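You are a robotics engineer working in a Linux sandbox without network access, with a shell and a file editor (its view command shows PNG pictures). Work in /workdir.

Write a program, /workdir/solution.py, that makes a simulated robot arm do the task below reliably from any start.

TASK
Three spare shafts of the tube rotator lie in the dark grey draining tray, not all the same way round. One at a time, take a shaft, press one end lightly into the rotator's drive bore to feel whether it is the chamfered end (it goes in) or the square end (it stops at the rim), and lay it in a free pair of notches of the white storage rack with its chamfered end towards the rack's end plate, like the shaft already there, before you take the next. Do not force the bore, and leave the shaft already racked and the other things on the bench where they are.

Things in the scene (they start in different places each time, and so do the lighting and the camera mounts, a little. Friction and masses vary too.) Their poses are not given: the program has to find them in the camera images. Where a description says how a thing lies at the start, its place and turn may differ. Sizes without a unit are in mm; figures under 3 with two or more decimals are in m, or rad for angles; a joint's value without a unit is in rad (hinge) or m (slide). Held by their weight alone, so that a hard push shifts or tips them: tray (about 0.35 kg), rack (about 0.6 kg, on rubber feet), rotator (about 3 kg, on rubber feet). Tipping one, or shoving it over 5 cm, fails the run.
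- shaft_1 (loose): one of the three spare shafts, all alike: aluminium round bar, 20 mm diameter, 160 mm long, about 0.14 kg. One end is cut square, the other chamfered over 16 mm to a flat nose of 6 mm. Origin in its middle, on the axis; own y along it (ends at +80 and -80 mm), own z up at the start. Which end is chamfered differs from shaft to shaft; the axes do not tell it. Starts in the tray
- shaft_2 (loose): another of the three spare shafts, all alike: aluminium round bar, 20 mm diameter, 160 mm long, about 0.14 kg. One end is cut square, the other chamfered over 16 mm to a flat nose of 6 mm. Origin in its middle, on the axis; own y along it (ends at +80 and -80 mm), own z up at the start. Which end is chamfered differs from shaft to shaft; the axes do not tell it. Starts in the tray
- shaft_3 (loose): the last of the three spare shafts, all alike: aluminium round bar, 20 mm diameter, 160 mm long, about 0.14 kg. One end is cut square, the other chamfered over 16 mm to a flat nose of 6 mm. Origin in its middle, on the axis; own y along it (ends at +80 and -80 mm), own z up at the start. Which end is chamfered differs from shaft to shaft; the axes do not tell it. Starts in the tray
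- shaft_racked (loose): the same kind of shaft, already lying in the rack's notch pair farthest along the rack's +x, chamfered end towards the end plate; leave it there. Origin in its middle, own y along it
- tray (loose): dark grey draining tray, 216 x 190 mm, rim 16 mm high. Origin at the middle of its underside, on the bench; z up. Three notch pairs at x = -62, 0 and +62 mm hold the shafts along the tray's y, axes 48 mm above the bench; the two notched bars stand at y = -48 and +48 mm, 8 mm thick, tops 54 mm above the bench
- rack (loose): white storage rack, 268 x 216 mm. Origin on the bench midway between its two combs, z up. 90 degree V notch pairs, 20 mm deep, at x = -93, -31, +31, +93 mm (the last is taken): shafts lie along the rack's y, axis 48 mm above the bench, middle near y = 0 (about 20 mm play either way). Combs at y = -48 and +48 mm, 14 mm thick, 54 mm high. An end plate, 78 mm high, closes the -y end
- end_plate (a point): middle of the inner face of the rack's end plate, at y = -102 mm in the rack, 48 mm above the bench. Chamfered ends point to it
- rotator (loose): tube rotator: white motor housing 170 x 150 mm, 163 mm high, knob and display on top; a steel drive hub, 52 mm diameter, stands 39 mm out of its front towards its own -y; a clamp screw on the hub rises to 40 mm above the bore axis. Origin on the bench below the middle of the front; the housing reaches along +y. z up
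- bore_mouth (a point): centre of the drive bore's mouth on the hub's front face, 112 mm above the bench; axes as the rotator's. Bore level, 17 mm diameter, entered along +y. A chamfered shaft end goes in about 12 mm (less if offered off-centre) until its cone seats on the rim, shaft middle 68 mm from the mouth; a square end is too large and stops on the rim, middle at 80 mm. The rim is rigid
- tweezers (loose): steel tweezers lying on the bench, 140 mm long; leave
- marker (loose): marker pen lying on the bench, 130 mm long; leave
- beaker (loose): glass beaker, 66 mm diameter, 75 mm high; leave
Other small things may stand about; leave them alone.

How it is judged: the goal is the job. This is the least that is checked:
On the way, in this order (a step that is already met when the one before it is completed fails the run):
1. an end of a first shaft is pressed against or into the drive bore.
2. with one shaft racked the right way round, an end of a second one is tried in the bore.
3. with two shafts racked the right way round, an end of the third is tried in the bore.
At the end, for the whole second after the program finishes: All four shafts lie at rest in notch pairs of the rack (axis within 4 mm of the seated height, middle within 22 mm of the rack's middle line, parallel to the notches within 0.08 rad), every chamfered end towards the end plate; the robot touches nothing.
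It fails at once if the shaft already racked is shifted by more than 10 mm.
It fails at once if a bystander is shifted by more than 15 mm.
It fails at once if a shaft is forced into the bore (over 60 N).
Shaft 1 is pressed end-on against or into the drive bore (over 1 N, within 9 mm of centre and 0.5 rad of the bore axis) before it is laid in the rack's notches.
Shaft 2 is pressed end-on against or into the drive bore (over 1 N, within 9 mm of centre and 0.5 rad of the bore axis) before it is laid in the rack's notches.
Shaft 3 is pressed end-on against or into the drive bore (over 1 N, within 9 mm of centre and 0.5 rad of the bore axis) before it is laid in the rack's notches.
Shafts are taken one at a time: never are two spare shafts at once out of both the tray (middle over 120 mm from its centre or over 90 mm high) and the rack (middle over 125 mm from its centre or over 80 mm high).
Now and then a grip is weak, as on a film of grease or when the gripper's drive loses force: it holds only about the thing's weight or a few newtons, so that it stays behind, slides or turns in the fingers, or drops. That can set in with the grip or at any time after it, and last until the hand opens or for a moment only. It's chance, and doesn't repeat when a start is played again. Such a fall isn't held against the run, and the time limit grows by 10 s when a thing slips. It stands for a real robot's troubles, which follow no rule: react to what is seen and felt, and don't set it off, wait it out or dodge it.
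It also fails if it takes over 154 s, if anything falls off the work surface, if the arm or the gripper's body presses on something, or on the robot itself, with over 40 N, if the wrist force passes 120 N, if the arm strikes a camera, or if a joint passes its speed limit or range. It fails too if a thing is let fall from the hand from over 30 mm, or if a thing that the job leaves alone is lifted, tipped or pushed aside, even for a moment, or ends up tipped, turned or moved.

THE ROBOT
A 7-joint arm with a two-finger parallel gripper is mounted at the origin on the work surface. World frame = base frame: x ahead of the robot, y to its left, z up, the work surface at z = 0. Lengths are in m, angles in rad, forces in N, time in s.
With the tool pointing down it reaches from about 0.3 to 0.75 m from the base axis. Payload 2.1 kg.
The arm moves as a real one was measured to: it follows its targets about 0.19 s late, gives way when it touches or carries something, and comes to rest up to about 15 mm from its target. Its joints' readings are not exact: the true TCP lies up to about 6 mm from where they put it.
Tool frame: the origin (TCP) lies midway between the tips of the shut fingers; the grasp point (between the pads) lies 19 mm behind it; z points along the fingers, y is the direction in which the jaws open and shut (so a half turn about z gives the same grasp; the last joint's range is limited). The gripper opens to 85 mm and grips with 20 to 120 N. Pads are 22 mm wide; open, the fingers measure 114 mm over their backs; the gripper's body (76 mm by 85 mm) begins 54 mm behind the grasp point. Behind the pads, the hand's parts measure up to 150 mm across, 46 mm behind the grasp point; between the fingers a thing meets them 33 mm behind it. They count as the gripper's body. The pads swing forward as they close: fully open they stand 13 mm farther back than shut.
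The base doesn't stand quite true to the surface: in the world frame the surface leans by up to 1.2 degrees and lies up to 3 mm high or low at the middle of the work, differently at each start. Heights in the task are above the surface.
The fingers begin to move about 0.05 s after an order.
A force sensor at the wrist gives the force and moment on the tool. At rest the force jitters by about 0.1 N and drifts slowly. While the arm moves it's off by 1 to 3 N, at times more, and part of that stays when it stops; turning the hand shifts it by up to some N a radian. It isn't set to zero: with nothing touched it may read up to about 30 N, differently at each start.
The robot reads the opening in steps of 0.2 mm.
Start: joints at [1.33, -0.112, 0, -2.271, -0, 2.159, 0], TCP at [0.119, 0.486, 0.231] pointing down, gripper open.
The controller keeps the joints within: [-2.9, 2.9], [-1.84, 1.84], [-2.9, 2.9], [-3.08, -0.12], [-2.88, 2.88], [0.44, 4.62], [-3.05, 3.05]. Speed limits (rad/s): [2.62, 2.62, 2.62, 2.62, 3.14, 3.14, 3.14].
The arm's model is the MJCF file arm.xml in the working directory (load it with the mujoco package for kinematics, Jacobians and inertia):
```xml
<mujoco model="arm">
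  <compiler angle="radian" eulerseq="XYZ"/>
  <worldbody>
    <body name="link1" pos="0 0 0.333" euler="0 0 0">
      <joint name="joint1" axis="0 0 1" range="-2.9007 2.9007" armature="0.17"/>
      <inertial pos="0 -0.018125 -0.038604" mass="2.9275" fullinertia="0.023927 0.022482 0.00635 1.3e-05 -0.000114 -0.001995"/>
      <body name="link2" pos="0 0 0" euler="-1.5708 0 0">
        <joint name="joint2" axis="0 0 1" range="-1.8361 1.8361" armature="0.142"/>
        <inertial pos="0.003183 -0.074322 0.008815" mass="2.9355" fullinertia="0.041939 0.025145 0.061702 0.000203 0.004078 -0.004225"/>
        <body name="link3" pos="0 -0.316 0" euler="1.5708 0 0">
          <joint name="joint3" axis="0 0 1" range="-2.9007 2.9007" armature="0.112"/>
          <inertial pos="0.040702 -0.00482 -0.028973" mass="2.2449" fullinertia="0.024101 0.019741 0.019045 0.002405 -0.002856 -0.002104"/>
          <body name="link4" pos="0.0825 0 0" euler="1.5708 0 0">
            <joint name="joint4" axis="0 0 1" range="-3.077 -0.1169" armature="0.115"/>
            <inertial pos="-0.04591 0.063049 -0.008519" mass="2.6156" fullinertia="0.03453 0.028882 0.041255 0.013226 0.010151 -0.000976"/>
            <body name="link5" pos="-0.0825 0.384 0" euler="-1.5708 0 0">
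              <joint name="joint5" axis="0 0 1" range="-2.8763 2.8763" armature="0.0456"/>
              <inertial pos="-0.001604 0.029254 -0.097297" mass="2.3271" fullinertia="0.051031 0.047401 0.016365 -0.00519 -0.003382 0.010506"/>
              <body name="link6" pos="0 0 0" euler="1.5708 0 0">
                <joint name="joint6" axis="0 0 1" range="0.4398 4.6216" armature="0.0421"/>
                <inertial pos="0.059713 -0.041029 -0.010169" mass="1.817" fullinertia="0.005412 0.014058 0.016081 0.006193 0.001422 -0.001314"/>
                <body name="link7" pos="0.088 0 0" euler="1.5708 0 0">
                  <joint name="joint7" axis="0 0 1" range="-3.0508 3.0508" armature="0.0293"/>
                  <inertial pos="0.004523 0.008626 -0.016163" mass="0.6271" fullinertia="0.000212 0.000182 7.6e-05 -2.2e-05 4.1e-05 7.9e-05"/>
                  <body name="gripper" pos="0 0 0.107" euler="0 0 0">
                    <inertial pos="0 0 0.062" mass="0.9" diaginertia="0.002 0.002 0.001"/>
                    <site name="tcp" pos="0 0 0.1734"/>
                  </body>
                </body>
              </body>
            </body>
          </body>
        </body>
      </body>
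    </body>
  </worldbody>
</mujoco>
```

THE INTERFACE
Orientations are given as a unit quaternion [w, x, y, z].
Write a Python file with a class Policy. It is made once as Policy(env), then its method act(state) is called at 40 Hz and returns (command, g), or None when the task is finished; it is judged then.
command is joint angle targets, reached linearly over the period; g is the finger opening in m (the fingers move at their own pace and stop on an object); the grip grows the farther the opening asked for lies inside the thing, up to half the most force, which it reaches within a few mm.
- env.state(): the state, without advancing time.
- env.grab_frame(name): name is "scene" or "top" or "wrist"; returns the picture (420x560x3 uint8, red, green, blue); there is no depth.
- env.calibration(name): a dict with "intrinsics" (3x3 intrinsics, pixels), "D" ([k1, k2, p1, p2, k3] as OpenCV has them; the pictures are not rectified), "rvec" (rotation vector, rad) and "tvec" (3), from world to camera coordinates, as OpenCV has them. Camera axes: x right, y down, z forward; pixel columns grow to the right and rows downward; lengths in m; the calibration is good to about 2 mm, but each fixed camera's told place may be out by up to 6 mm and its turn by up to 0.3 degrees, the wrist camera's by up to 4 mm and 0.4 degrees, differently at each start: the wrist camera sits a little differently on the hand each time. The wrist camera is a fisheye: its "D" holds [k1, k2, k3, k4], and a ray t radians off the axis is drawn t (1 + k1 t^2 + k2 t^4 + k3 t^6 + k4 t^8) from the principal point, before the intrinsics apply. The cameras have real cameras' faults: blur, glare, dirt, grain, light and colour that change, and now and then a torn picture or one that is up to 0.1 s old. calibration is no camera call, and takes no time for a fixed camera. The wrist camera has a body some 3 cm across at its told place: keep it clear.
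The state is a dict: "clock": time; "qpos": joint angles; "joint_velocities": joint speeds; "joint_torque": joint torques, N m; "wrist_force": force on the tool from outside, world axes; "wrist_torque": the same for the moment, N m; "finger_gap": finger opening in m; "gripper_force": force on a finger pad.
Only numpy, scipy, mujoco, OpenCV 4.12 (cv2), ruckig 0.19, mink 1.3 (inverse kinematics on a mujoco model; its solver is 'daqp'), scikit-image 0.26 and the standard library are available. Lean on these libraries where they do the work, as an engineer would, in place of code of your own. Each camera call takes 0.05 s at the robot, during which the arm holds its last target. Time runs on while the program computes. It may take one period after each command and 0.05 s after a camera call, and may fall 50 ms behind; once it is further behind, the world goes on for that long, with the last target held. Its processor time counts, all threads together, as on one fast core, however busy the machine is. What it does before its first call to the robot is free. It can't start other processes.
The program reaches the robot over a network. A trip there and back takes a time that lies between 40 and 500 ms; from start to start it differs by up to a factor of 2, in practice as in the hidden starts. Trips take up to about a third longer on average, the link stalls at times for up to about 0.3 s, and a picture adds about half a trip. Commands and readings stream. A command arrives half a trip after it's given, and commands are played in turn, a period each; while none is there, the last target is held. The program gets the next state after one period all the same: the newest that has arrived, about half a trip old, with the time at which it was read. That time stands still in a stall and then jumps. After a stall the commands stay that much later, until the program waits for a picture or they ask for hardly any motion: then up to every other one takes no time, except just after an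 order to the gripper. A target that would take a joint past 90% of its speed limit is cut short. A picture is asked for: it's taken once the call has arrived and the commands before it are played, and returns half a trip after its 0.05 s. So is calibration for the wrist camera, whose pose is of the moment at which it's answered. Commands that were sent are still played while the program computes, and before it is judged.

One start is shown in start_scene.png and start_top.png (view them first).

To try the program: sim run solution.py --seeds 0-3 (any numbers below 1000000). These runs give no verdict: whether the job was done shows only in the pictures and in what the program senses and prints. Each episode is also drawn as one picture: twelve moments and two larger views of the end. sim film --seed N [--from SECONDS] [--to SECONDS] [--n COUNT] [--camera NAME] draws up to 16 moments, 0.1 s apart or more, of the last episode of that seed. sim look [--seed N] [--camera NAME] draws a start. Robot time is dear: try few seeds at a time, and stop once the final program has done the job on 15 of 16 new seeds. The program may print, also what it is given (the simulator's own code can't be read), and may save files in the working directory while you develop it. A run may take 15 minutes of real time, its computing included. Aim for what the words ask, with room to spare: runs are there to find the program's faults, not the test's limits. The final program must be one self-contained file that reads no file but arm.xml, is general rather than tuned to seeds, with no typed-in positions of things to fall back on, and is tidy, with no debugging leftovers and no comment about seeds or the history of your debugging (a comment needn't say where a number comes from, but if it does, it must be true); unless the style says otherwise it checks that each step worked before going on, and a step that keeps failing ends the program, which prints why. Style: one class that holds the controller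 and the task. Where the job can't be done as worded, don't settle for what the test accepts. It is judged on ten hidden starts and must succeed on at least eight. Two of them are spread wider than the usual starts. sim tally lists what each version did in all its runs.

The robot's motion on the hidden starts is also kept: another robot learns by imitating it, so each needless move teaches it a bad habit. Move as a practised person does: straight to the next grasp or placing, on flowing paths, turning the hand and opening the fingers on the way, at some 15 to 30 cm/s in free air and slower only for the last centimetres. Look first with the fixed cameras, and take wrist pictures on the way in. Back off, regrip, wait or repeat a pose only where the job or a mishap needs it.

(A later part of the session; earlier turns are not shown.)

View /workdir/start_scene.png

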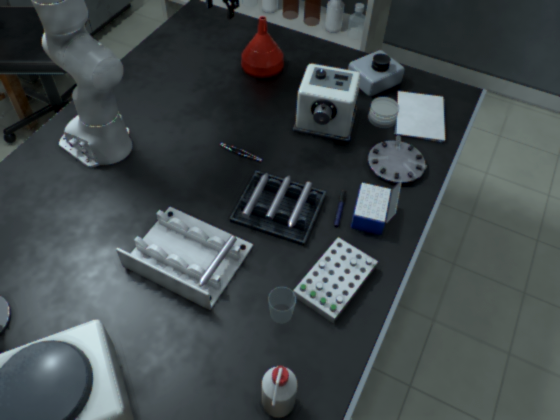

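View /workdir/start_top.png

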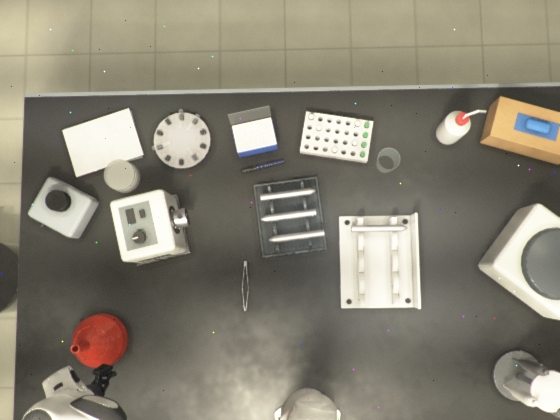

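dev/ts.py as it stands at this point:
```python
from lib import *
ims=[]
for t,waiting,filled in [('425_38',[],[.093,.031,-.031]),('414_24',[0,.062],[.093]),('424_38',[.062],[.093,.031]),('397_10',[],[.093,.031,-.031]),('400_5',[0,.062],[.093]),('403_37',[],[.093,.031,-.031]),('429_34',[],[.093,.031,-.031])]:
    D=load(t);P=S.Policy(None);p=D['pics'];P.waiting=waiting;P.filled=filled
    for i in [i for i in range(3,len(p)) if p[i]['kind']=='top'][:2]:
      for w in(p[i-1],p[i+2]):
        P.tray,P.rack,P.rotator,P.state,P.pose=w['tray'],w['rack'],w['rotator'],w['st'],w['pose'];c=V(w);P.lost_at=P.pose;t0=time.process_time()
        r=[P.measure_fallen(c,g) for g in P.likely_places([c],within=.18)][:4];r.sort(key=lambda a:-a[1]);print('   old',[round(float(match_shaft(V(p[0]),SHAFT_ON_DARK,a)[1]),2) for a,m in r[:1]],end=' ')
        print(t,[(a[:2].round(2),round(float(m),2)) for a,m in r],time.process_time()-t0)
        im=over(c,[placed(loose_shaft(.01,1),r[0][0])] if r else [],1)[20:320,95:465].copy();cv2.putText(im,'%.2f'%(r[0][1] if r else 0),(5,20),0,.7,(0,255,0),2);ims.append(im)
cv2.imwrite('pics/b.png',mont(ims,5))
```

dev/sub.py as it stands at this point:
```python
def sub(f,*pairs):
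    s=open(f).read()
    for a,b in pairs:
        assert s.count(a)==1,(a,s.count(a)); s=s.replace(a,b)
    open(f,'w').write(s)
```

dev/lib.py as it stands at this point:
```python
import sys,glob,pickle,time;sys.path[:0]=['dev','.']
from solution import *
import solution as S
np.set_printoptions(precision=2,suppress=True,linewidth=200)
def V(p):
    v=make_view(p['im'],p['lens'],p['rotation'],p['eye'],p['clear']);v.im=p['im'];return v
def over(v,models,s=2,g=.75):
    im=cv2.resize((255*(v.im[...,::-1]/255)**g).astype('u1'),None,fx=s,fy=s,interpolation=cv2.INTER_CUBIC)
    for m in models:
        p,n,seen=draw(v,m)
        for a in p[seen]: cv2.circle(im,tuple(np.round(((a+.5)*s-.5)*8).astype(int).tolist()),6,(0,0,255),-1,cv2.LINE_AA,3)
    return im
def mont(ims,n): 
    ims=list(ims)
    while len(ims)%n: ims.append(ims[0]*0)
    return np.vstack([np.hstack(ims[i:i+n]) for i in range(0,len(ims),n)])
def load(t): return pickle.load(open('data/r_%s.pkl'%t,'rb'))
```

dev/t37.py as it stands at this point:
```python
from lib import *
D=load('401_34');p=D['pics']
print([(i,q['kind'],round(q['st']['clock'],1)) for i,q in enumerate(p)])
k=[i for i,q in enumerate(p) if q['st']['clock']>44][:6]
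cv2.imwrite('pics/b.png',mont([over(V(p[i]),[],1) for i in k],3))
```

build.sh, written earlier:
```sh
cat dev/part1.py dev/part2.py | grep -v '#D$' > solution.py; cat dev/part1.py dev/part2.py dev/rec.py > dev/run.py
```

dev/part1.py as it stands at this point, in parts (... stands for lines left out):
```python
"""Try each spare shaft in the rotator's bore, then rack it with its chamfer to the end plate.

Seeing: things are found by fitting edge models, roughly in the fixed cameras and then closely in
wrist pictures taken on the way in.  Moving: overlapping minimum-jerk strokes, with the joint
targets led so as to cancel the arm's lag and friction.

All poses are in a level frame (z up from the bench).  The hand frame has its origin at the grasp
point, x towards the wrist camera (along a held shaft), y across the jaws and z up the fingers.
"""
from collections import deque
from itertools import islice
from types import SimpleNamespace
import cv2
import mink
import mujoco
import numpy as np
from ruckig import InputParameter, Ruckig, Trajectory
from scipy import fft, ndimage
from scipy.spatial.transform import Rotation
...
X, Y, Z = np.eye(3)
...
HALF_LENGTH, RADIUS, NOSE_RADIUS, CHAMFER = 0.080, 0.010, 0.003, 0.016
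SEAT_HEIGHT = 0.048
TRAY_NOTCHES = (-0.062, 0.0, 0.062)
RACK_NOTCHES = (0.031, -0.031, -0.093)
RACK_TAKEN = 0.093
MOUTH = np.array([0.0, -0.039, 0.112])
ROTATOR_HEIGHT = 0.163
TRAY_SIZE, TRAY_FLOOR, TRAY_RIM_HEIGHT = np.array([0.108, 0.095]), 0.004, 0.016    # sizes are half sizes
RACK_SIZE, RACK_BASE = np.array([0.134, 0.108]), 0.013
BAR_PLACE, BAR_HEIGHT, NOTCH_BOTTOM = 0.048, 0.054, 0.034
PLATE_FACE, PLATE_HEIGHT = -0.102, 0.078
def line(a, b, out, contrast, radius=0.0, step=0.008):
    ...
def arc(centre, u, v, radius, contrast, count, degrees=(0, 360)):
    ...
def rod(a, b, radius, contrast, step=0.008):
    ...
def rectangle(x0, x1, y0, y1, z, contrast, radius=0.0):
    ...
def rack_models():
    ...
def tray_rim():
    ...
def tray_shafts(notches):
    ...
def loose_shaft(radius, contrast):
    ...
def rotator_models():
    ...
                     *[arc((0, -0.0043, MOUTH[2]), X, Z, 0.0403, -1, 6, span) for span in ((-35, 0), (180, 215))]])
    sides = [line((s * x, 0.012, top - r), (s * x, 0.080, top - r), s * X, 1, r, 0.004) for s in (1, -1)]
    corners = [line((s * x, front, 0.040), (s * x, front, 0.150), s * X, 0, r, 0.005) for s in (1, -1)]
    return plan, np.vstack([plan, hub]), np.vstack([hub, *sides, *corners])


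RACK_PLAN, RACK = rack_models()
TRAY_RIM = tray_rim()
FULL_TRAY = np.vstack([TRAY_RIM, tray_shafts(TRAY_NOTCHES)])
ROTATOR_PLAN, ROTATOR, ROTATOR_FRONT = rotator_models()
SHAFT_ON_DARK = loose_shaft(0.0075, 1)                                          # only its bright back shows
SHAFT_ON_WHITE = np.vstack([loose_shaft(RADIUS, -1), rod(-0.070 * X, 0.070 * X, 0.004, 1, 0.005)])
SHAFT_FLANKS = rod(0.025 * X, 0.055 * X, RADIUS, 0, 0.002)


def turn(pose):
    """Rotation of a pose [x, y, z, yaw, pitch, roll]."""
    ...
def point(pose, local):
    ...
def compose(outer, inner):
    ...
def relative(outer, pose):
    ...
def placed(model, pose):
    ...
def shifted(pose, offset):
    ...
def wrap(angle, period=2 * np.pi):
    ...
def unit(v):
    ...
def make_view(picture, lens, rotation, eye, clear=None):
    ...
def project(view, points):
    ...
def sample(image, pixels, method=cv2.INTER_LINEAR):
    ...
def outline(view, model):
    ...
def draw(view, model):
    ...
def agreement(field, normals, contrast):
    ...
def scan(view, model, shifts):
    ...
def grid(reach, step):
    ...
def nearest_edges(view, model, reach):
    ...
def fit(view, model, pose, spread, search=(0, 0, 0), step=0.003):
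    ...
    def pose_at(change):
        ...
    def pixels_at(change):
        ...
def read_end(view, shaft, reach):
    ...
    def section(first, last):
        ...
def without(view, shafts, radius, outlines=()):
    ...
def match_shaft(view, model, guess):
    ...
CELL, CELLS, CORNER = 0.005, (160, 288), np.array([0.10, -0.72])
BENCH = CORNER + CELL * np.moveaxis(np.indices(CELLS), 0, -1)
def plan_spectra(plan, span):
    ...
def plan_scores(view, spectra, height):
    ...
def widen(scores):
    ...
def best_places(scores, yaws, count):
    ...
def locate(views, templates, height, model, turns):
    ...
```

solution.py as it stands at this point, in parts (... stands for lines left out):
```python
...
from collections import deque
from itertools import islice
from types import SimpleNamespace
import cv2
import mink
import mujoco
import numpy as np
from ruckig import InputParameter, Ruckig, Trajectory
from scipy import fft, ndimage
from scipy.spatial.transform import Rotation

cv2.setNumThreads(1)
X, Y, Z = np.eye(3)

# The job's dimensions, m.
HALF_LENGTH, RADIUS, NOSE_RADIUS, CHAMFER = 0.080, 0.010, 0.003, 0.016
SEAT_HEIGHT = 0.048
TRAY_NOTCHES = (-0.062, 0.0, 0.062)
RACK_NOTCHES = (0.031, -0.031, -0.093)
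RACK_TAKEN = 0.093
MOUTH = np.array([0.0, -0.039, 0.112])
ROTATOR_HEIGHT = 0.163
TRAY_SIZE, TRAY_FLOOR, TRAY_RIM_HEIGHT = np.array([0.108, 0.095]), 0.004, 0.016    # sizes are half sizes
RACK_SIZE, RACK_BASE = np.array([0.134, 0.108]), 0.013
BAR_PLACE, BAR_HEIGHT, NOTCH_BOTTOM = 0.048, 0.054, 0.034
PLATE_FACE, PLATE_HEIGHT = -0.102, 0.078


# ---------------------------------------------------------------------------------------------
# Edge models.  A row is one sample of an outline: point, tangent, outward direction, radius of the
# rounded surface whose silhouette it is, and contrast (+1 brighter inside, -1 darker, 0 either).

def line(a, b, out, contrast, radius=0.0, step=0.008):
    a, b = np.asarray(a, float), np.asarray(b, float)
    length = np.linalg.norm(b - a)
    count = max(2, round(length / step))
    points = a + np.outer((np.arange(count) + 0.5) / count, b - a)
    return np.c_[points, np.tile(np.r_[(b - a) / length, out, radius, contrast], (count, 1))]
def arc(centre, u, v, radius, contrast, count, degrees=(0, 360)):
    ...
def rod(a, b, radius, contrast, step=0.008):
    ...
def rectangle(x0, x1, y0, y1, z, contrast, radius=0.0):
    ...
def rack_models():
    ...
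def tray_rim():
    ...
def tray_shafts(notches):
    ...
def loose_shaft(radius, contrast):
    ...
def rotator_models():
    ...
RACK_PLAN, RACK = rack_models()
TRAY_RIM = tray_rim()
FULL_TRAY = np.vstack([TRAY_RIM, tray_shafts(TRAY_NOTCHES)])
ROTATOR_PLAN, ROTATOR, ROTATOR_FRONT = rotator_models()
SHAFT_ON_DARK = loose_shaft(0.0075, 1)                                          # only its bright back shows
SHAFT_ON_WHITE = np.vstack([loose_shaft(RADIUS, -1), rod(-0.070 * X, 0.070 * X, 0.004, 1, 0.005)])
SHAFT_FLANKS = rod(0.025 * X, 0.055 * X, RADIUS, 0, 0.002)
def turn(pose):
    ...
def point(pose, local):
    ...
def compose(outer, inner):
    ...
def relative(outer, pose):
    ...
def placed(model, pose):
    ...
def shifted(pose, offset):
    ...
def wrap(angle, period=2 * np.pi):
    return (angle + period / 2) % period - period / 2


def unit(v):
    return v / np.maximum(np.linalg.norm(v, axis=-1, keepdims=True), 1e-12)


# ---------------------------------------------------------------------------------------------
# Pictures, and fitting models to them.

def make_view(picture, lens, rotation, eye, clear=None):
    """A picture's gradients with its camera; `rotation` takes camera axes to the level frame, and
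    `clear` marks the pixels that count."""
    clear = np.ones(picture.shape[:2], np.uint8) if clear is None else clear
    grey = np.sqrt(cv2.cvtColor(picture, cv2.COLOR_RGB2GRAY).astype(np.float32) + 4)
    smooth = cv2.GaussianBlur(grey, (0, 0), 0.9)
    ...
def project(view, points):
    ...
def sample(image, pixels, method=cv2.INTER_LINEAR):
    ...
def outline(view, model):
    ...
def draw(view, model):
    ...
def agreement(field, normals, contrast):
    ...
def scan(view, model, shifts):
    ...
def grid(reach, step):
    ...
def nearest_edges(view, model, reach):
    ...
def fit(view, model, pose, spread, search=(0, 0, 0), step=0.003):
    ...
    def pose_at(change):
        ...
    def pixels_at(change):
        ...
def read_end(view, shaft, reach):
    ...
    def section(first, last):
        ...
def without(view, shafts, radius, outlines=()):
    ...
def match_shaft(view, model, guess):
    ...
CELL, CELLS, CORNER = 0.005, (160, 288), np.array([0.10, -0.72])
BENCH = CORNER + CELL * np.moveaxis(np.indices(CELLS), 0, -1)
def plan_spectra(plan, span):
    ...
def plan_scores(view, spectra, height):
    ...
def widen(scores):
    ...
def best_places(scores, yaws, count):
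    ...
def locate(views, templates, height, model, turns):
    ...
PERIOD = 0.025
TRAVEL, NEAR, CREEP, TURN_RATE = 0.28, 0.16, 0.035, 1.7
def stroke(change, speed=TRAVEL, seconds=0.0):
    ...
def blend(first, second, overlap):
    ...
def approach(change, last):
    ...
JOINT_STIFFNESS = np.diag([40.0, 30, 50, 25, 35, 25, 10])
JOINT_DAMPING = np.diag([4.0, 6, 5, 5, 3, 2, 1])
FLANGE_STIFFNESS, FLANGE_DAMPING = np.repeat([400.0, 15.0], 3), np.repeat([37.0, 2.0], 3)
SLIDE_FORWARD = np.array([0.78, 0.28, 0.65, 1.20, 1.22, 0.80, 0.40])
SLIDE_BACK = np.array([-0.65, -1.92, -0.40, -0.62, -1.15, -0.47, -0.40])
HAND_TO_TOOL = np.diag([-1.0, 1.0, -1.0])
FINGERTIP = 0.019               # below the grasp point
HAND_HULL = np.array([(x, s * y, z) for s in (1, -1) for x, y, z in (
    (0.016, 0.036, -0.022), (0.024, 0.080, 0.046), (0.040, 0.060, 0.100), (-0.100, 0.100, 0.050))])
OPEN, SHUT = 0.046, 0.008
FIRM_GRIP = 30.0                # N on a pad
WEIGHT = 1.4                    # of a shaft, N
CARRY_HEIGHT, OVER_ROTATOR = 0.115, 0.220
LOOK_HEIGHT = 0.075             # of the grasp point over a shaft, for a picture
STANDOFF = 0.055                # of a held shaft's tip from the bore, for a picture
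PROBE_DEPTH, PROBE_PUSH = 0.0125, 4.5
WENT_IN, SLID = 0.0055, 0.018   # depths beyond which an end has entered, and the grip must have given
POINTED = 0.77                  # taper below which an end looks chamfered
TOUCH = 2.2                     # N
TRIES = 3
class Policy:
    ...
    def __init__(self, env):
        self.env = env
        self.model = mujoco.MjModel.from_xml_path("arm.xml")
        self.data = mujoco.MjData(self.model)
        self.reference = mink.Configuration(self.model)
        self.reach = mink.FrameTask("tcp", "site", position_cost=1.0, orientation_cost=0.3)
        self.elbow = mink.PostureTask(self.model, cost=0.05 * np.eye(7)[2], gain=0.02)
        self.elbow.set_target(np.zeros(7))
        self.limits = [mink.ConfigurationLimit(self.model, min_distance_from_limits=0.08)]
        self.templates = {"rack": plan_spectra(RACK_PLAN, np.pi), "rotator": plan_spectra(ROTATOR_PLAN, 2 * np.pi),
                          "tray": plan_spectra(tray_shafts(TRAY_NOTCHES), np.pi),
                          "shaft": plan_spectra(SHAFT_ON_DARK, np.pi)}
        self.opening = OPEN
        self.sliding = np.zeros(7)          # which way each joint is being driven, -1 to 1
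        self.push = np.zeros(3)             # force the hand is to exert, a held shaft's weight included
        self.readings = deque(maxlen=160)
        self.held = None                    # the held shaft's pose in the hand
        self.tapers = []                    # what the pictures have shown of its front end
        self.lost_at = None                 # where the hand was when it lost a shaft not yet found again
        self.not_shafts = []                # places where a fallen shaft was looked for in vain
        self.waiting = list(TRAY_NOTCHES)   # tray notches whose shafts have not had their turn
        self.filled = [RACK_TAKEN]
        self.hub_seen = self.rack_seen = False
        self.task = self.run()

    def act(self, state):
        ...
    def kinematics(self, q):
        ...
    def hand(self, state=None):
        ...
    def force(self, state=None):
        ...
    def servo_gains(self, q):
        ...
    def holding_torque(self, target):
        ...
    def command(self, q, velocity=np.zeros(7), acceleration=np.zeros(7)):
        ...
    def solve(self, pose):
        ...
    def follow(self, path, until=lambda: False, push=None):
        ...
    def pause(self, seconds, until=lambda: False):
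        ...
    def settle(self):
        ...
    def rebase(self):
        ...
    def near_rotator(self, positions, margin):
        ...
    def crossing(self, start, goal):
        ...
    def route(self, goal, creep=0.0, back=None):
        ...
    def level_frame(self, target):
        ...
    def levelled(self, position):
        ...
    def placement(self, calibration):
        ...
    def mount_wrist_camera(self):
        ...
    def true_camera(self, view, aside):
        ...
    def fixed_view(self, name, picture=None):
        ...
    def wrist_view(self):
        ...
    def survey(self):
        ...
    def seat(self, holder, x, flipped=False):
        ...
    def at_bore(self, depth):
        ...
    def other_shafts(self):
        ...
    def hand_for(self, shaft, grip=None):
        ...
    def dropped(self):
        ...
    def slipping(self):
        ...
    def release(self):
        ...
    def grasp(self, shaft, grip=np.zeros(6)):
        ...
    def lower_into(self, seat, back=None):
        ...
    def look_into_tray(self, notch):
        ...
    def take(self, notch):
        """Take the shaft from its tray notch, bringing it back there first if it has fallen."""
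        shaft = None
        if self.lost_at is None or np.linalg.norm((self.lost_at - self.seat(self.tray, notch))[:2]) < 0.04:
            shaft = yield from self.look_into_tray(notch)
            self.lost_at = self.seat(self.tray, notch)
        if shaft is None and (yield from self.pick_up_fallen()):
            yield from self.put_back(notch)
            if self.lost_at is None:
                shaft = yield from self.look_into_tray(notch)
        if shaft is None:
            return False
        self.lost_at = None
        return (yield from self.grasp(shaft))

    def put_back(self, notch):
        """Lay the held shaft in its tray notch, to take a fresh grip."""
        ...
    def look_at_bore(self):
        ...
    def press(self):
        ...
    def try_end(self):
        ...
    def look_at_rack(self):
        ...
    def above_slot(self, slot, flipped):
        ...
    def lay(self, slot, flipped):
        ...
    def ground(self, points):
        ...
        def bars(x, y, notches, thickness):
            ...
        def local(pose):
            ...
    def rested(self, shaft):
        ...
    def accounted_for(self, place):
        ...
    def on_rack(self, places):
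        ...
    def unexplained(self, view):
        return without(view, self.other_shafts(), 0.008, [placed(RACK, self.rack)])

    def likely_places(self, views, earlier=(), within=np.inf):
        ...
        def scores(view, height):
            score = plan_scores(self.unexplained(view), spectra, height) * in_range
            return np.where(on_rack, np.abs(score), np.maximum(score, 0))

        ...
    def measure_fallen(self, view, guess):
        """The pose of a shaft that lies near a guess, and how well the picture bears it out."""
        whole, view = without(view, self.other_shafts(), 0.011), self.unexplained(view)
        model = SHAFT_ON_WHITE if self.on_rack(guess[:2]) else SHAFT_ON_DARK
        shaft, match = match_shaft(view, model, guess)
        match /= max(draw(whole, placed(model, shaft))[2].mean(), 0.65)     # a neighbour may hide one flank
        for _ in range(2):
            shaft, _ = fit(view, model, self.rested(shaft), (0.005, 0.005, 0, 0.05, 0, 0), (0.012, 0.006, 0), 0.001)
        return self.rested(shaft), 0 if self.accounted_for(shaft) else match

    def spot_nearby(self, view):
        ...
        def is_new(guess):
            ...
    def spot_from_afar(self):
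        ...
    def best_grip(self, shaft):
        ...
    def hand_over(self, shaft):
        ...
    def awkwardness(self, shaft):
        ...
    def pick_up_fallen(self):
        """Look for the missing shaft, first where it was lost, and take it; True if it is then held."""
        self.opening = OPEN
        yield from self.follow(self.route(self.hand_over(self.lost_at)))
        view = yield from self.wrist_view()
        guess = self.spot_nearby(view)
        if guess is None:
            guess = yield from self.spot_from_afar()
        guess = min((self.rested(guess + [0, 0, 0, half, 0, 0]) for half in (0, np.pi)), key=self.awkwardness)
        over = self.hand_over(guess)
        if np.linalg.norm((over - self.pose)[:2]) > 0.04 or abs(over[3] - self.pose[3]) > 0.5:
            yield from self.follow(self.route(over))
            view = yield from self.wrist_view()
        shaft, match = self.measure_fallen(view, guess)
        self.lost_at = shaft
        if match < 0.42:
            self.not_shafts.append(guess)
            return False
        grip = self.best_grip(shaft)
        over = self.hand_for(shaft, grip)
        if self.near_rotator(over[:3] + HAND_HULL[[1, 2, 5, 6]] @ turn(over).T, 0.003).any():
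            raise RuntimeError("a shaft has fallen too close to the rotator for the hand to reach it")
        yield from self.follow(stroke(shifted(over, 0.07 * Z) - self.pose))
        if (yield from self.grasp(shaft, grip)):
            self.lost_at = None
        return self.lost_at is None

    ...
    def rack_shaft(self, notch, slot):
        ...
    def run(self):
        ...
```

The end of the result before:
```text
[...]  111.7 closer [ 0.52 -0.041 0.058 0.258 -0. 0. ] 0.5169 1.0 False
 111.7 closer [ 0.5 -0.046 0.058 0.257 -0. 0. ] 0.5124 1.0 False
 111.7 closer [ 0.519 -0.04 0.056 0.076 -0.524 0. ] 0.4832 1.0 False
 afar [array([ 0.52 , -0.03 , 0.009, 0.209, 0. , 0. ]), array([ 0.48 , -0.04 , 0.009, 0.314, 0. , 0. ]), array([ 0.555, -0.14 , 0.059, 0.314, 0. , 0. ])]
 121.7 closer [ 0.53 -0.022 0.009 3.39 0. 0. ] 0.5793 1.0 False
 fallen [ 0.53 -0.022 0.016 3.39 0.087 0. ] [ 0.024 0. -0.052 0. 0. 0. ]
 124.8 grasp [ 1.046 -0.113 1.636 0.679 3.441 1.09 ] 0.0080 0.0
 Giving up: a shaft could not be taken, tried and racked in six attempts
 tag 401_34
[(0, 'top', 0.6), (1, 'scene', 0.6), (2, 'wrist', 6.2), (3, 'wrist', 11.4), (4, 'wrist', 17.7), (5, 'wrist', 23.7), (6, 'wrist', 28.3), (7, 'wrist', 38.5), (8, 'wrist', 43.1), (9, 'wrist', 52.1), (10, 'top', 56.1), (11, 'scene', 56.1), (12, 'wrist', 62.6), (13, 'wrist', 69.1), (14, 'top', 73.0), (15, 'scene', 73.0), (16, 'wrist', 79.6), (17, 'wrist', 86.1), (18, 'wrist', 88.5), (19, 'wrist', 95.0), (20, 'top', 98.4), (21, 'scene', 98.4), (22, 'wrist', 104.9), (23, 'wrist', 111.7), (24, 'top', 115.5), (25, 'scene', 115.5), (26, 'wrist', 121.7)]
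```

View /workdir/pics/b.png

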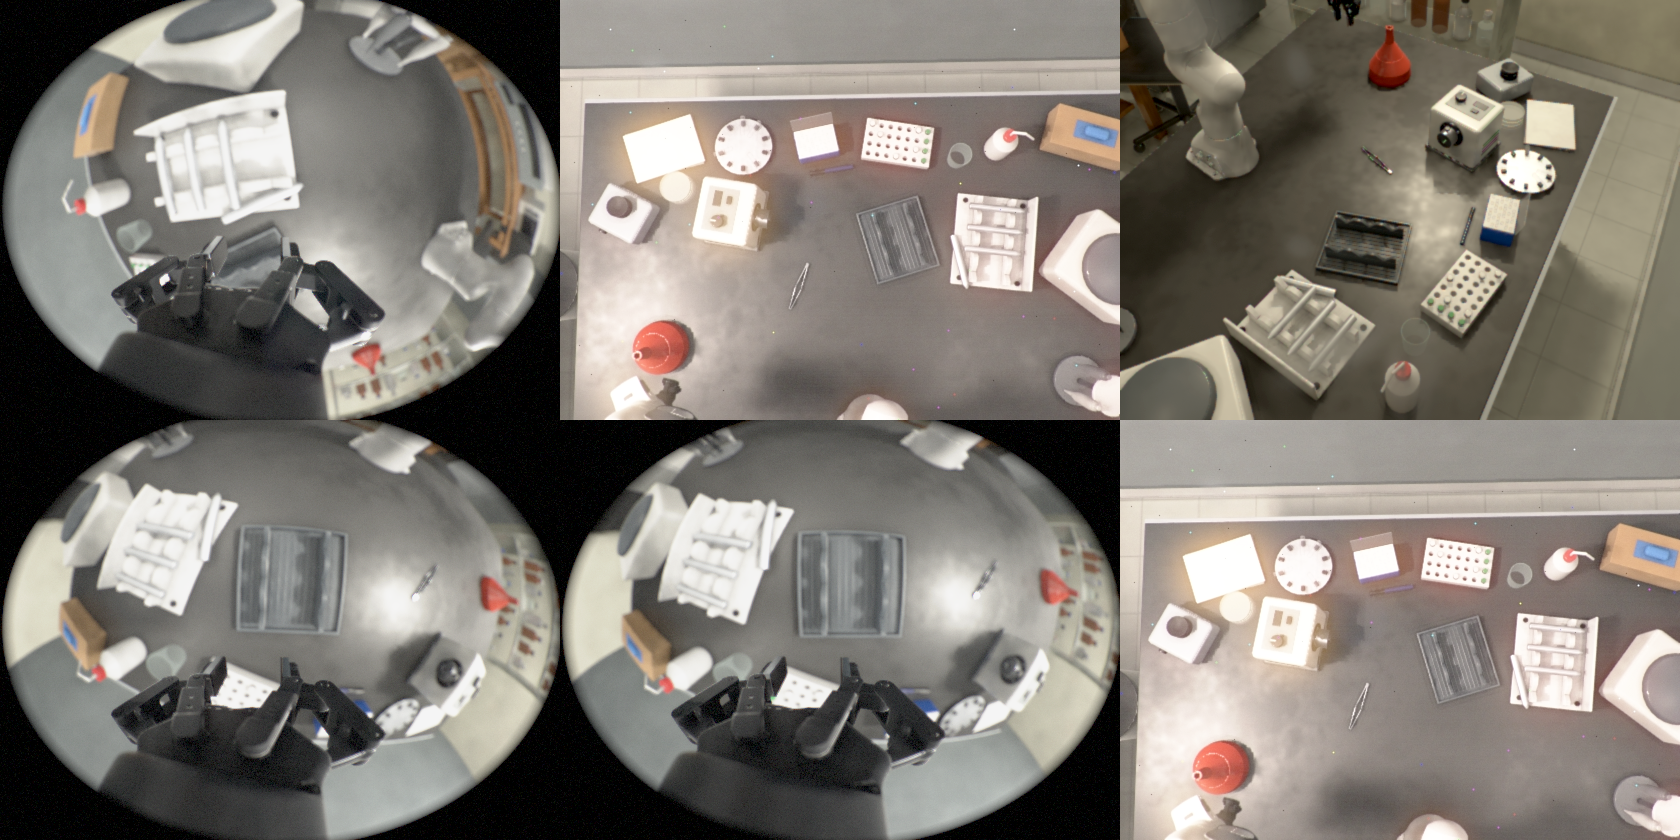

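```bash
cd /workdir && python dev/ts.py > /tmp/before.txt; python - <<'E'
import sys;sys.path.insert(0,'dev')
from sub import sub
sub('dev/part1.py',
("Moving: overlapping minimum-jerk strokes","Moving: overlapping jerk-limited strokes"),
("TRAY_RIM = tray_rim()\n","TRAY_RIM = tray_rim()\nTRAY_BARS = np.vstack([line((-TRAY_SIZE[0], y, SEAT_HEIGHT), (TRAY_SIZE[0], y, SEAT_HEIGHT), Y, 0, step=0.005)\n                       for y in (-BAR_PLACE, BAR_PLACE)])\n"))
sub('dev/part2.py',
("        return without(view, self.other_shafts(), 0.008, [placed(RACK, self.rack)])",
 "        known = [placed(RACK, self.rack), placed(np.vstack([TRAY_RIM, TRAY_BARS]), self.tray)]\n        return without(view, self.other_shafts(), 0.008, known)"),
("""        self.lost_at = shaft
        if match < 0.42:
            self.not_shafts.append(guess)
            return False
        grip = self.best_grip(shaft)
        print('fallen', shaft, grip)  #D
""","""        grip = self.best_grip(shaft)
        print('fallen', shaft, grip)  #D
        if match < (0.42 if self.on_rack(shaft[:2]) else 0.55) or grip[2] < -FINGERTIP:
            self.not_shafts.append(guess)
            return False
"""),
("""            self.lost_at = None
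        return self.lost_at is None

    # ----- the task""","""            self.lost_at = None
        else:
            self.not_shafts.append(shaft)
        return self.lost_at is None

    # ----- the task"""))
E
sh dev/build.sh; python dev/ts.py > /tmp/after.txt; cut -c1-150 /tmp/before.txt | sed 's/array//g'; echo; cut -c1-150 /tmp/after.txt| sed 's/array//g'
cat > dev/t37.py <<'E'
from lib import *
D=load('401_34');p=D['pics'];P=S.Policy(None);P.waiting=[];P.filled=[.093,.031,-.031]
for i in (9,12,13,17,19):
    w=p[i];P.tray,P.rack,P.rotator,P.state,P.pose=w['tray'],w['rack'],w['rotator'],w['st'],w['pose'];c=V(w);P.lost_at=P.pose
    r=[P.measure_fallen(c,g) for g in P.likely_places([c],within=.18)][:4];print(i,[(a[:4].round(2),round(float(m),2)) for a,m in r])
P.lost_at=p[9]['pose']
print(np.array(P.likely_places([V(p[10]),V(p[11])],[V(p[0]),V(p[1])])))
E
python dev/t37.py
```

```text
   old [0.49] 425_38 [(([ 0.35, -0.42]), 0.5), (([ 0.35, -0.42]), 0.49), (([ 0.35, -0.42]), 0.49), (([ 0.35, -0.42]), 0.46)] 0.466
   old [0.27] 425_38 [(([ 0.35, -0.4 ]), 0.38), (([ 0.34, -0.33]), 0.24), (([ 0.15, -0.4 ]), 0.23), (([ 0.32, -0.34]), 0.22)] 0.31
   old [0.47] 425_38 [(([ 0.35, -0.4 ]), 0.44), (([ 0.35, -0.4 ]), 0.44), (([ 0.35, -0.4 ]), 0.42), (([ 0.33, -0.33]), 0.29)] 0.50
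   old [0.46] 425_38 [(([ 0.35, -0.4 ]), 0.59), (([ 0.35, -0.4 ]), 0.55), (([ 0.35, -0.39]), 0.55), (([ 0.36, -0.36]), 0.15)] 0.46
   old [0.47] 414_24 [(([0.74, 0.11]), 0.65), (([0.74, 0.11]), 0.64), (([0.74, 0.11]), 0.64), (([0.74, 0.11]), 0.64)] 0.3319650000
   old [0.98] 414_24 [(([0.5, 0. ]), 0.8), (([0.5, 0. ]), 0.8), (([0.49, 0.02]), 0.78), (([0.5, 0. ]), 0.64)] 0.3957800789999997
   old [0.48] 414_24 [(([0.49, 0.07]), 0.5), (([0.49, 0.07]), 0.48), (([0.52, 0.07]), 0.48), (([0.49, 0.07]), 0.45)] 0.31463362000
   old [0.23] 414_24 [(([0.31, 0.21]), 0.34), (([0.31, 0.21]), 0.33), (([0.31, 0.21]), 0.33), (([0.31, 0.21]), 0.31)] 0.3814218600
   old [0.51] 424_38 [(([0.53, 0.13]), 0.91), (([0.53, 0.13]), 0.91), (([0.53, 0.13]), 0.91), (([0.53, 0.13]), 0.9)] 0.37776059000
   old [0.49] 424_38 [(([0.53, 0.14]), 0.87), (([0.53, 0.14]), 0.87), (([0.53, 0.14]), 0.87), (([0.53, 0.14]), 0.87)] 0.3883605100
   old [0.69] 397_10 [(([ 0.77, -0.08]), 0.8), (([ 0.77, -0.08]), 0.79), (([ 0.77, -0.08]), 0.79), (([ 0.77, -0.07]), 0.64)] 0.377
   old [0.06] 397_10 [(([0.35, 0.06]), 0.93), (([0.35, 0.06]), 0.93), (([0.35, 0.06]), 0.93), (([0.35, 0.06]), 0.93)] 0.4116799399
   old [0.5] 400_5 [(([0.46, 0.02]), 0.91), (([0.46, 0.02]), 0.9), (([0.46, 0.02]), 0.9), (([0.46, 0.02]), 0.9)] 0.478355969999999
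   old [0.48] 400_5 [(([0.47, 0.03]), 0.93), (([0.47, 0.03]), 0.92), (([0.47, 0.03]), 0.92), (([0.47, 0.02]), 0.92)] 0.48213322900
   old [0.31] 403_37 [(([0.51, 0.15]), 0.86), (([0.51, 0.15]), 0.85), (([0.51, 0.15]), 0.85), (([0.51, 0.13]), 0.79)] 0.3191262899
   old [0.56] 403_37 [(([0.49, 0.11]), 0.92), (([0.49, 0.1 ]), 0.92), (([0.49, 0.1 ]), 0.92), (([0.49, 0.1 ]), 0.91)] 0.4813552400
   old [0.14] 429_34 [(([ 0.29, -0.12]), 0.97), (([ 0.29, -0.12]), 0.97), (([ 0.29, -0.12]), 0.96), (([ 0.29, -0.12]), 0.94)] 0.39
   old [0.15] 429_34 [(([ 0.29, -0.12]), 0.95), (([ 0.29, -0.12]), 0.95), (([ 0.29, -0.12]), 0.95), (([ 0.29, -0.12]), 0.95)] 0.39

   old [0.49] 425_38 [(([ 0.35, -0.42]), 0.5), (([ 0.35, -0.42]), 0.49), (([ 0.35, -0.42]), 0.49), (([ 0.35, -0.42]), 0.46)] 0.499
   old [0.27] 425_38 [(([ 0.35, -0.4 ]), 0.38), (([ 0.34, -0.33]), 0.24), (([ 0.15, -0.4 ]), 0.23), (([ 0.32, -0.34]), 0.22)] 0.34
   old [0.47] 425_38 [(([ 0.35, -0.4 ]), 0.44), (([ 0.35, -0.4 ]), 0.44), (([ 0.35, -0.4 ]), 0.42), (([ 0.33, -0.33]), 0.29)] 0.56
   old [0.46] 425_38 [(([ 0.35, -0.4 ]), 0.59), (([ 0.35, -0.4 ]), 0.55), (([ 0.35, -0.39]), 0.55), (([ 0.36, -0.36]), 0.15)] 0.51
   old [0.47] 414_24 [(([0.74, 0.11]), 0.65), (([0.74, 0.11]), 0.64), (([0.74, 0.11]), 0.64), (([0.74, 0.11]), 0.64)] 0.3760218800
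   old [0.98] 414_24 [(([0.5, 0. ]), 0.66), (([0.5, 0. ]), 0.63), (([0.5, 0. ]), 0.63), (([ 0.61, -0.  ]), 0.2)] 0.355250250000000
   old [0.44] 414_24 [(([0.39, 0.19]), 0.43), (([0.39, 0.19]), 0.4), (([0.47, 0.17]), 0.28), (([0.48, 0.17]), 0.26)] 0.37518514999
   old [0.23] 414_24 [(([0.31, 0.21]), 0.34), (([0.31, 0.21]), 0.33), (([0.31, 0.21]), 0.33), (([0.31, 0.21]), 0.31)] 0.4266504300
   old [0.35] 424_38 [(([0.53, 0.16]), 0.68), (([0.63, 0.26]), 0.45), (([0.63, 0.26]), 0.45), (([0.63, 0.26]), 0.44)] 0.3236627990
   old [0.49] 424_38 [(([0.53, 0.14]), 0.76), (([0.53, 0.14]), 0.76), (([0.53, 0.14]), 0.74), (([0.53, 0.14]), 0.74)] 0.3374829300
   old [0.69] 397_10 [(([ 0.77, -0.08]), 0.8), (([ 0.77, -0.08]), 0.79), (([ 0.77, -0.08]), 0.79), (([ 0.77, -0.07]), 0.64)] 0.424
   old [0.06] 397_10 [(([0.35, 0.06]), 0.93), (([0.35, 0.06]), 0.93), (([0.35, 0.06]), 0.93), (([0.35, 0.06]), 0.93)] 0.4243154699
   old [0.5] 400_5 [(([0.47, 0.02]), 0.72), (([0.47, 0.02]), 0.71), (([0.47, 0.02]), 0.7), (([0.46, 0.03]), 0.6)] 0.51837005999999
   old [0.51] 400_5 [(([0.47, 0.02]), 0.77), (([0.47, 0.02]), 0.77), (([0.47, 0.02]), 0.77), (([0.47, 0.02]), 0.77)] 0.52589005000
   old [0.31] 403_37 [(([0.51, 0.15]), 0.75), (([0.51, 0.15]), 0.74), (([0.51, 0.13]), 0.67), (([0.47, 0.18]), 0.44)] 0.2691502500
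   old [0.56] 403_37 [(([0.49, 0.11]), 0.77), (([0.49, 0.1 ]), 0.77), (([0.49, 0.11]), 0.66), (([0.34, 0.19]), 0.53)] 0.4342130799
   old [0.14] 429_34 [(([ 0.29, -0.12]), 0.97), (([ 0.29, -0.12]), 0.97), (([ 0.29, -0.12]), 0.96), (([ 0.29, -0.12]), 0.94)] 0.42
   old [0.15] 429_34 [(([ 0.29, -0.12]), 0.95), (([ 0.29, -0.12]), 0.95), (([ 0.29, -0.12]), 0.95), (([ 0.29, -0.12]), 0.95)] 0.41
9 [(array([ 0.5 , -0.45,  0.05,  2.85]), 0.34), (array([ 0.49, -0.45,  0.05,  3.17]), 0.33), (array([ 0.48, -0.44,  0.06,  3.01]), 0.2), (array([ 0.45, -0.46,  0.02,  3.  ]), 0.29)]
12 [(array([ 0.54, -0.1 ,  0.01,  0.26]), 0.36), (array([ 0.53, -0.1 ,  0.01,  0.26]), 0.38), (array([ 0.54, -0.1 ,  0.01,  0.26]), 0.35), (array([ 0.53, -0.1 ,  0.01,  0.26]), 0.35)]
13 [(array([ 0.48, -0.29,  0.06,  0.21]), 0.29), (array([ 0.54, -0.1 ,  0.01,  0.26]), 0.37), (array([ 0.54, -0.12,  0.01,  0.16]), 0.22), (array([ 0.51, -0.13,  0.01,  0.17]), 0.2)]
17 [(array([ 0.49, -0.27,  0.02,  0.07]), 0.25), (array([ 0.54, -0.11,  0.01,  0.26]), 0.33), (array([ 0.54, -0.11,  0.01,  0.26]), 0.34), (array([ 0.47, -0.29,  0.06,  0.21]), 0.26)]
19 [(array([ 0.51, -0.1 ,  0.01,  0.16]), 0.23), (array([ 0.51, -0.1 ,  0.01,  0.15]), 0.23), (array([ 0.5 , -0.11,  0.01,  0.26]), 0.47), (array([ 0.5 , -0.1 ,  0.01,  0.15]), 0.23)]
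[[ 0.45 -0.28  0.04  0.21  0.31  0.  ]
 [ 0.48 -0.27  0.03  0.31  0.17  0.  ]
 [ 0.46 -0.28  0.04  0.21  0.26  0.  ]
 [ 0.14  0.57  0.01  1.47  0.    0.  ]
 [ 0.51 -0.36  0.06  1.47  0.    0.  ]
 [ 0.51 -0.36  0.06  1.47  0.    0.  ]
 [ 0.42 -0.28  0.04  0.   -0.42  0.  ]]
```

```bash
cd /workdir && python - <<'E'
import sys;sys.path.insert(0,'dev')
from sub import sub
sub('dev/part2.py',
("""        known = [placed(RACK, self.rack), placed(np.vstack([TRAY_RIM, TRAY_BARS]), self.tray)]
        return without(view, self.other_shafts(), 0.008, known)
""","""        return without(view, self.other_shafts(), 0.008, [placed(RACK, self.rack)])

    def without_tray(self, view):
        \"\"\"The tray's rim and bars look much like shafts.\"\"\"
        return without(view, [], 0, [placed(TRAY_RIM, self.tray), placed(TRAY_BARS, self.tray)])
"""),
("plan_scores(self.unexplained(view), spectra","plan_scores(self.without_tray(self.unexplained(view)), spectra"),
("""        shaft, match = match_shaft(view, model, guess)
        match /= max(draw(whole, placed(model, shaft))[2].mean(), 0.65)     # a neighbour may hide one flank
""","""        shaft, _ = match_shaft(view, model, guess)
        match = scan(self.without_tray(view), placed(model, shaft), np.zeros((1, 3)))[0]
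        match /= max(draw(whole, placed(model, shaft))[2].mean(), 0.65)     # a neighbour may hide one flank
"""))
E
sh dev/build.sh; python dev/ts.py | cut -c1-150 | sed 's/array//g'; python dev/t37.py
```

```text
   old [0.49] 425_38 [(([ 0.35, -0.42]), 0.49), (([ 0.35, -0.42]), 0.48), (([ 0.35, -0.42]), 0.48), (([ 0.35, -0.42]), 0.46)] 0.58
   old [0.27] 425_38 [(([ 0.35, -0.4 ]), 0.37), (([ 0.15, -0.4 ]), 0.23), (([ 0.34, -0.33]), 0.23), (([ 0.32, -0.34]), 0.21)] 0.40
   old [0.47] 425_38 [(([ 0.35, -0.4 ]), 0.44), (([ 0.35, -0.4 ]), 0.43), (([ 0.35, -0.4 ]), 0.42), (([ 0.33, -0.33]), 0.28)] 0.56
   old [0.46] 425_38 [(([ 0.35, -0.4 ]), 0.58), (([ 0.35, -0.4 ]), 0.55), (([ 0.35, -0.39]), 0.55), (([ 0.36, -0.36]), 0.14)] 0.52
   old [0.47] 414_24 [(([0.74, 0.11]), 0.64), (([0.74, 0.11]), 0.64), (([0.74, 0.11]), 0.64), (([0.74, 0.11]), 0.64)] 0.3782749490
   old [0.98] 414_24 [(([0.5, 0. ]), 0.58), (([0.5, 0. ]), 0.58), (([0.5, 0. ]), 0.54), (([ 0.65, -0.02]), 0.14)] 0.37013187999999
   old [0.44] 414_24 [(([0.39, 0.19]), 0.41), (([0.39, 0.19]), 0.4), (([0.47, 0.17]), 0.27), (([0.48, 0.17]), 0.25)] 0.38704865000
   old [0.23] 414_24 [(([0.31, 0.21]), 0.33), (([0.31, 0.21]), 0.32), (([0.31, 0.21]), 0.32), (([0.31, 0.21]), 0.3)] 0.44121025000
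   old [0.51] 424_38 [(([0.53, 0.13]), 0.74), (([0.63, 0.26]), 0.44), (([0.63, 0.26]), 0.44), (([0.63, 0.26]), 0.44)] 0.3383695099
   old [0.49] 424_38 [(([0.53, 0.14]), 0.71), (([0.53, 0.14]), 0.69), (([0.53, 0.14]), 0.68), (([0.53, 0.14]), 0.68)] 0.3287362600
   old [0.69] 397_10 [(([ 0.77, -0.08]), 0.78), (([ 0.77, -0.08]), 0.78), (([ 0.77, -0.08]), 0.77), (([ 0.77, -0.07]), 0.62)] 0.44
   old [0.06] 397_10 [(([0.35, 0.06]), 0.93), (([0.35, 0.06]), 0.93), (([0.35, 0.06]), 0.93), (([0.35, 0.06]), 0.93)] 0.4597103099
   old [0.5] 400_5 [(([0.46, 0.02]), 0.72), (([0.46, 0.02]), 0.7), (([0.46, 0.02]), 0.69), (([0.46, 0.02]), 0.58)] 0.5504758189999
   old [0.48] 400_5 [(([0.47, 0.03]), 0.75), (([0.47, 0.03]), 0.75), (([0.47, 0.02]), 0.75), (([0.47, 0.02]), 0.73)] 0.52993118999
   old [0.31] 403_37 [(([0.51, 0.15]), 0.73), (([0.51, 0.15]), 0.72), (([0.51, 0.13]), 0.66), (([0.47, 0.18]), 0.44)] 0.2481812200
   old [0.56] 403_37 [(([0.49, 0.11]), 0.75), (([0.49, 0.1 ]), 0.74), (([0.49, 0.11]), 0.66), (([0.34, 0.19]), 0.52)] 0.4149917100
   old [0.14] 429_34 [(([ 0.29, -0.12]), 0.97), (([ 0.29, -0.12]), 0.97), (([ 0.29, -0.12]), 0.96), (([ 0.29, -0.12]), 0.93)] 0.44
   old [0.15] 429_34 [(([ 0.29, -0.12]), 0.95), (([ 0.29, -0.12]), 0.95), (([ 0.29, -0.12]), 0.95), (([ 0.29, -0.12]), 0.95)] 0.44
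9 [(array([ 0.5 , -0.45,  0.05,  2.85]), 0.34), (array([ 0.49, -0.45,  0.05,  3.17]), 0.32), (array([ 0.48, -0.44,  0.06,  3.01]), 0.19), (array([ 0.45, -0.46,  0.02,  3.  ]), 0.28)]
12 [(array([ 0.54, -0.1 ,  0.01,  0.26]), 0.33), (array([ 0.54, -0.1 ,  0.01,  0.26]), 0.34), (array([ 0.5 , -0.11,  0.01,  0.26]), 0.32), (array([ 0.54, -0.1 ,  0.01,  0.26]), 0.35)]
13 [(array([ 0.48, -0.29,  0.06,  0.21]), 0.28), (array([ 0.54, -0.1 ,  0.01,  0.26]), 0.37), (array([ 0.54, -0.12,  0.01,  0.16]), 0.2), (array([ 0.5 , -0.13,  0.01,  0.17]), 0.17)]
17 [(array([ 0.49, -0.27,  0.02,  0.07]), 0.24), (array([ 0.54, -0.1 ,  0.01,  0.25]), 0.3), (array([ 0.54, -0.1 ,  0.01,  0.25]), 0.31), (array([ 0.47, -0.29,  0.06,  0.21]), 0.26)]
19 [(array([ 0.5 , -0.13,  0.01,  0.15]), 0.18), (array([ 0.5 , -0.1 ,  0.01,  0.15]), 0.22), (array([ 0.5 , -0.11,  0.01,  0.26]), 0.44), (array([ 0.51, -0.13,  0.01,  0.15]), 0.18)]
[[ 0.45 -0.28  0.04  0.21  0.31  0.  ]
 [ 0.48 -0.27  0.03  0.31  0.17  0.  ]
 [ 0.46 -0.28  0.04  0.21  0.26  0.  ]
 [ 0.14  0.57  0.01  1.47  0.    0.  ]
 [ 0.51 -0.36  0.06  1.47  0.    0.  ]
 [ 0.51 -0.36  0.06  1.47  0.    0.  ]
 [ 0.42 -0.28  0.04  0.   -0.42  0.  ]]
```

```bash
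cd /workdir && sed -i 's/else 0.55) or grip/else 0.52) or grip/' dev/part2.py && sh dev/build.sh && python - <<'E'
import re,ast
s=open('solution.py').read()
t=ast.parse(s)
names=set()
for n in ast.walk(t):
    if isinstance(n,ast.FunctionDef): names.add(n.name)
    if isinstance(n,ast.Name) and isinstance(n.ctx,ast.Store): names.add(n.id)
    if isinstance(n,ast.Attribute) and isinstance(n.ctx,ast.Store): names.add(n.attr)
    if isinstance(n,ast.alias): names.add((n.asname or n.name).split('.')[-1])
print([n for n in names if len(re.findall(r'\b'+n+r'\b',s))<2])
for i,l in enumerate(s.split('\n'),1):
    if len(l)>120 or 'print' in l or 'seed' in l: print(i,len(l),l)
E
```

```text
['max_jerk', 'max_acceleration', 'target_position', 'act', 'CHAMFER', 'max_velocity', '__init__', 'NOSE_RADIUS']
487 41             print(f"Giving up: {reason}")
767 125         yield from self.follow(self.route(self.hand_for(shifted(self.seat(self.tray, notch), LOOK_HEIGHT * Z), np.zeros(6))))
```

```bash
cd /workdir && python - <<'E'
import sys;sys.path.insert(0,'dev')
from sub import sub
sub('dev/part1.py',("HALF_LENGTH, RADIUS, NOSE_RADIUS, CHAMFER = 0.080, 0.010, 0.003, 0.016","HALF_LENGTH, RADIUS = 0.080, 0.010"))
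sub('dev/part2.py',("""        yield from self.follow(self.route(self.hand_for(shifted(self.seat(self.tray, notch), LOOK_HEIGHT * Z), np.zeros(6))))
""","""        above = shifted(self.seat(self.tray, notch), LOOK_HEIGHT * Z)
        yield from self.follow(self.route(self.hand_for(above, np.zeros(6))))
"""),
("""# ---------------------------------------------------------------------------------------------

# The arm's servo""","""# ---------------------------------------------------------------------------------------------
# The controller and the task.

# The arm's servo"""))
E
sh dev/build.sh; sim run --help; time sim run solution.py --seeds 100-103
```

```text
usage: sim run [-h] [--seeds SEEDS] [--film] program

positional arguments:
  program

options:
  -h, --help     show this help message and exit
  --seeds SEEDS
  --film
seed 100: ran (50.84 s, 0.39 s of it while the program computed)
  peaks (forces smoothed over 0.04 s; joint_speed as a share of its limit): {'wrist_N': 10.02, 'joint_speed': 0.69}
seed 101: ran (53.68 s, 0.47 s of it while the program computed)
  peaks (forces smoothed over 0.04 s; joint_speed as a share of its limit): {'wrist_N': 10.09, 'joint_speed': 0.65}
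seed 102: ran (66.76 s, 0.51 s of it while the program computed)
  peaks (forces smoothed over 0.04 s; joint_speed as a share of its limit): {'wrist_N': 10.11, 'joint_speed': 0.68}
seed 103: ran (48.03 s, 0.4 s of it while the program computed)
  peaks (forces smoothed over 0.04 s; joint_speed as a share of its limit): {'wrist_N': 9.55, 'joint_speed': 0.65}
seed 100 drawn, picture: /workdir/pics/film_57_100.png
seed 101 drawn, picture: /workdir/pics/film_57_101.png
seed 102 drawn, picture: /workdir/pics/film_57_102.png
seed 103 drawn, picture: /workdir/pics/film_57_103.png
4 run

real	1m43.801s
user	0m0.023s
sys	0m0.011s
```

View /workdir/pics/film_57_102.png

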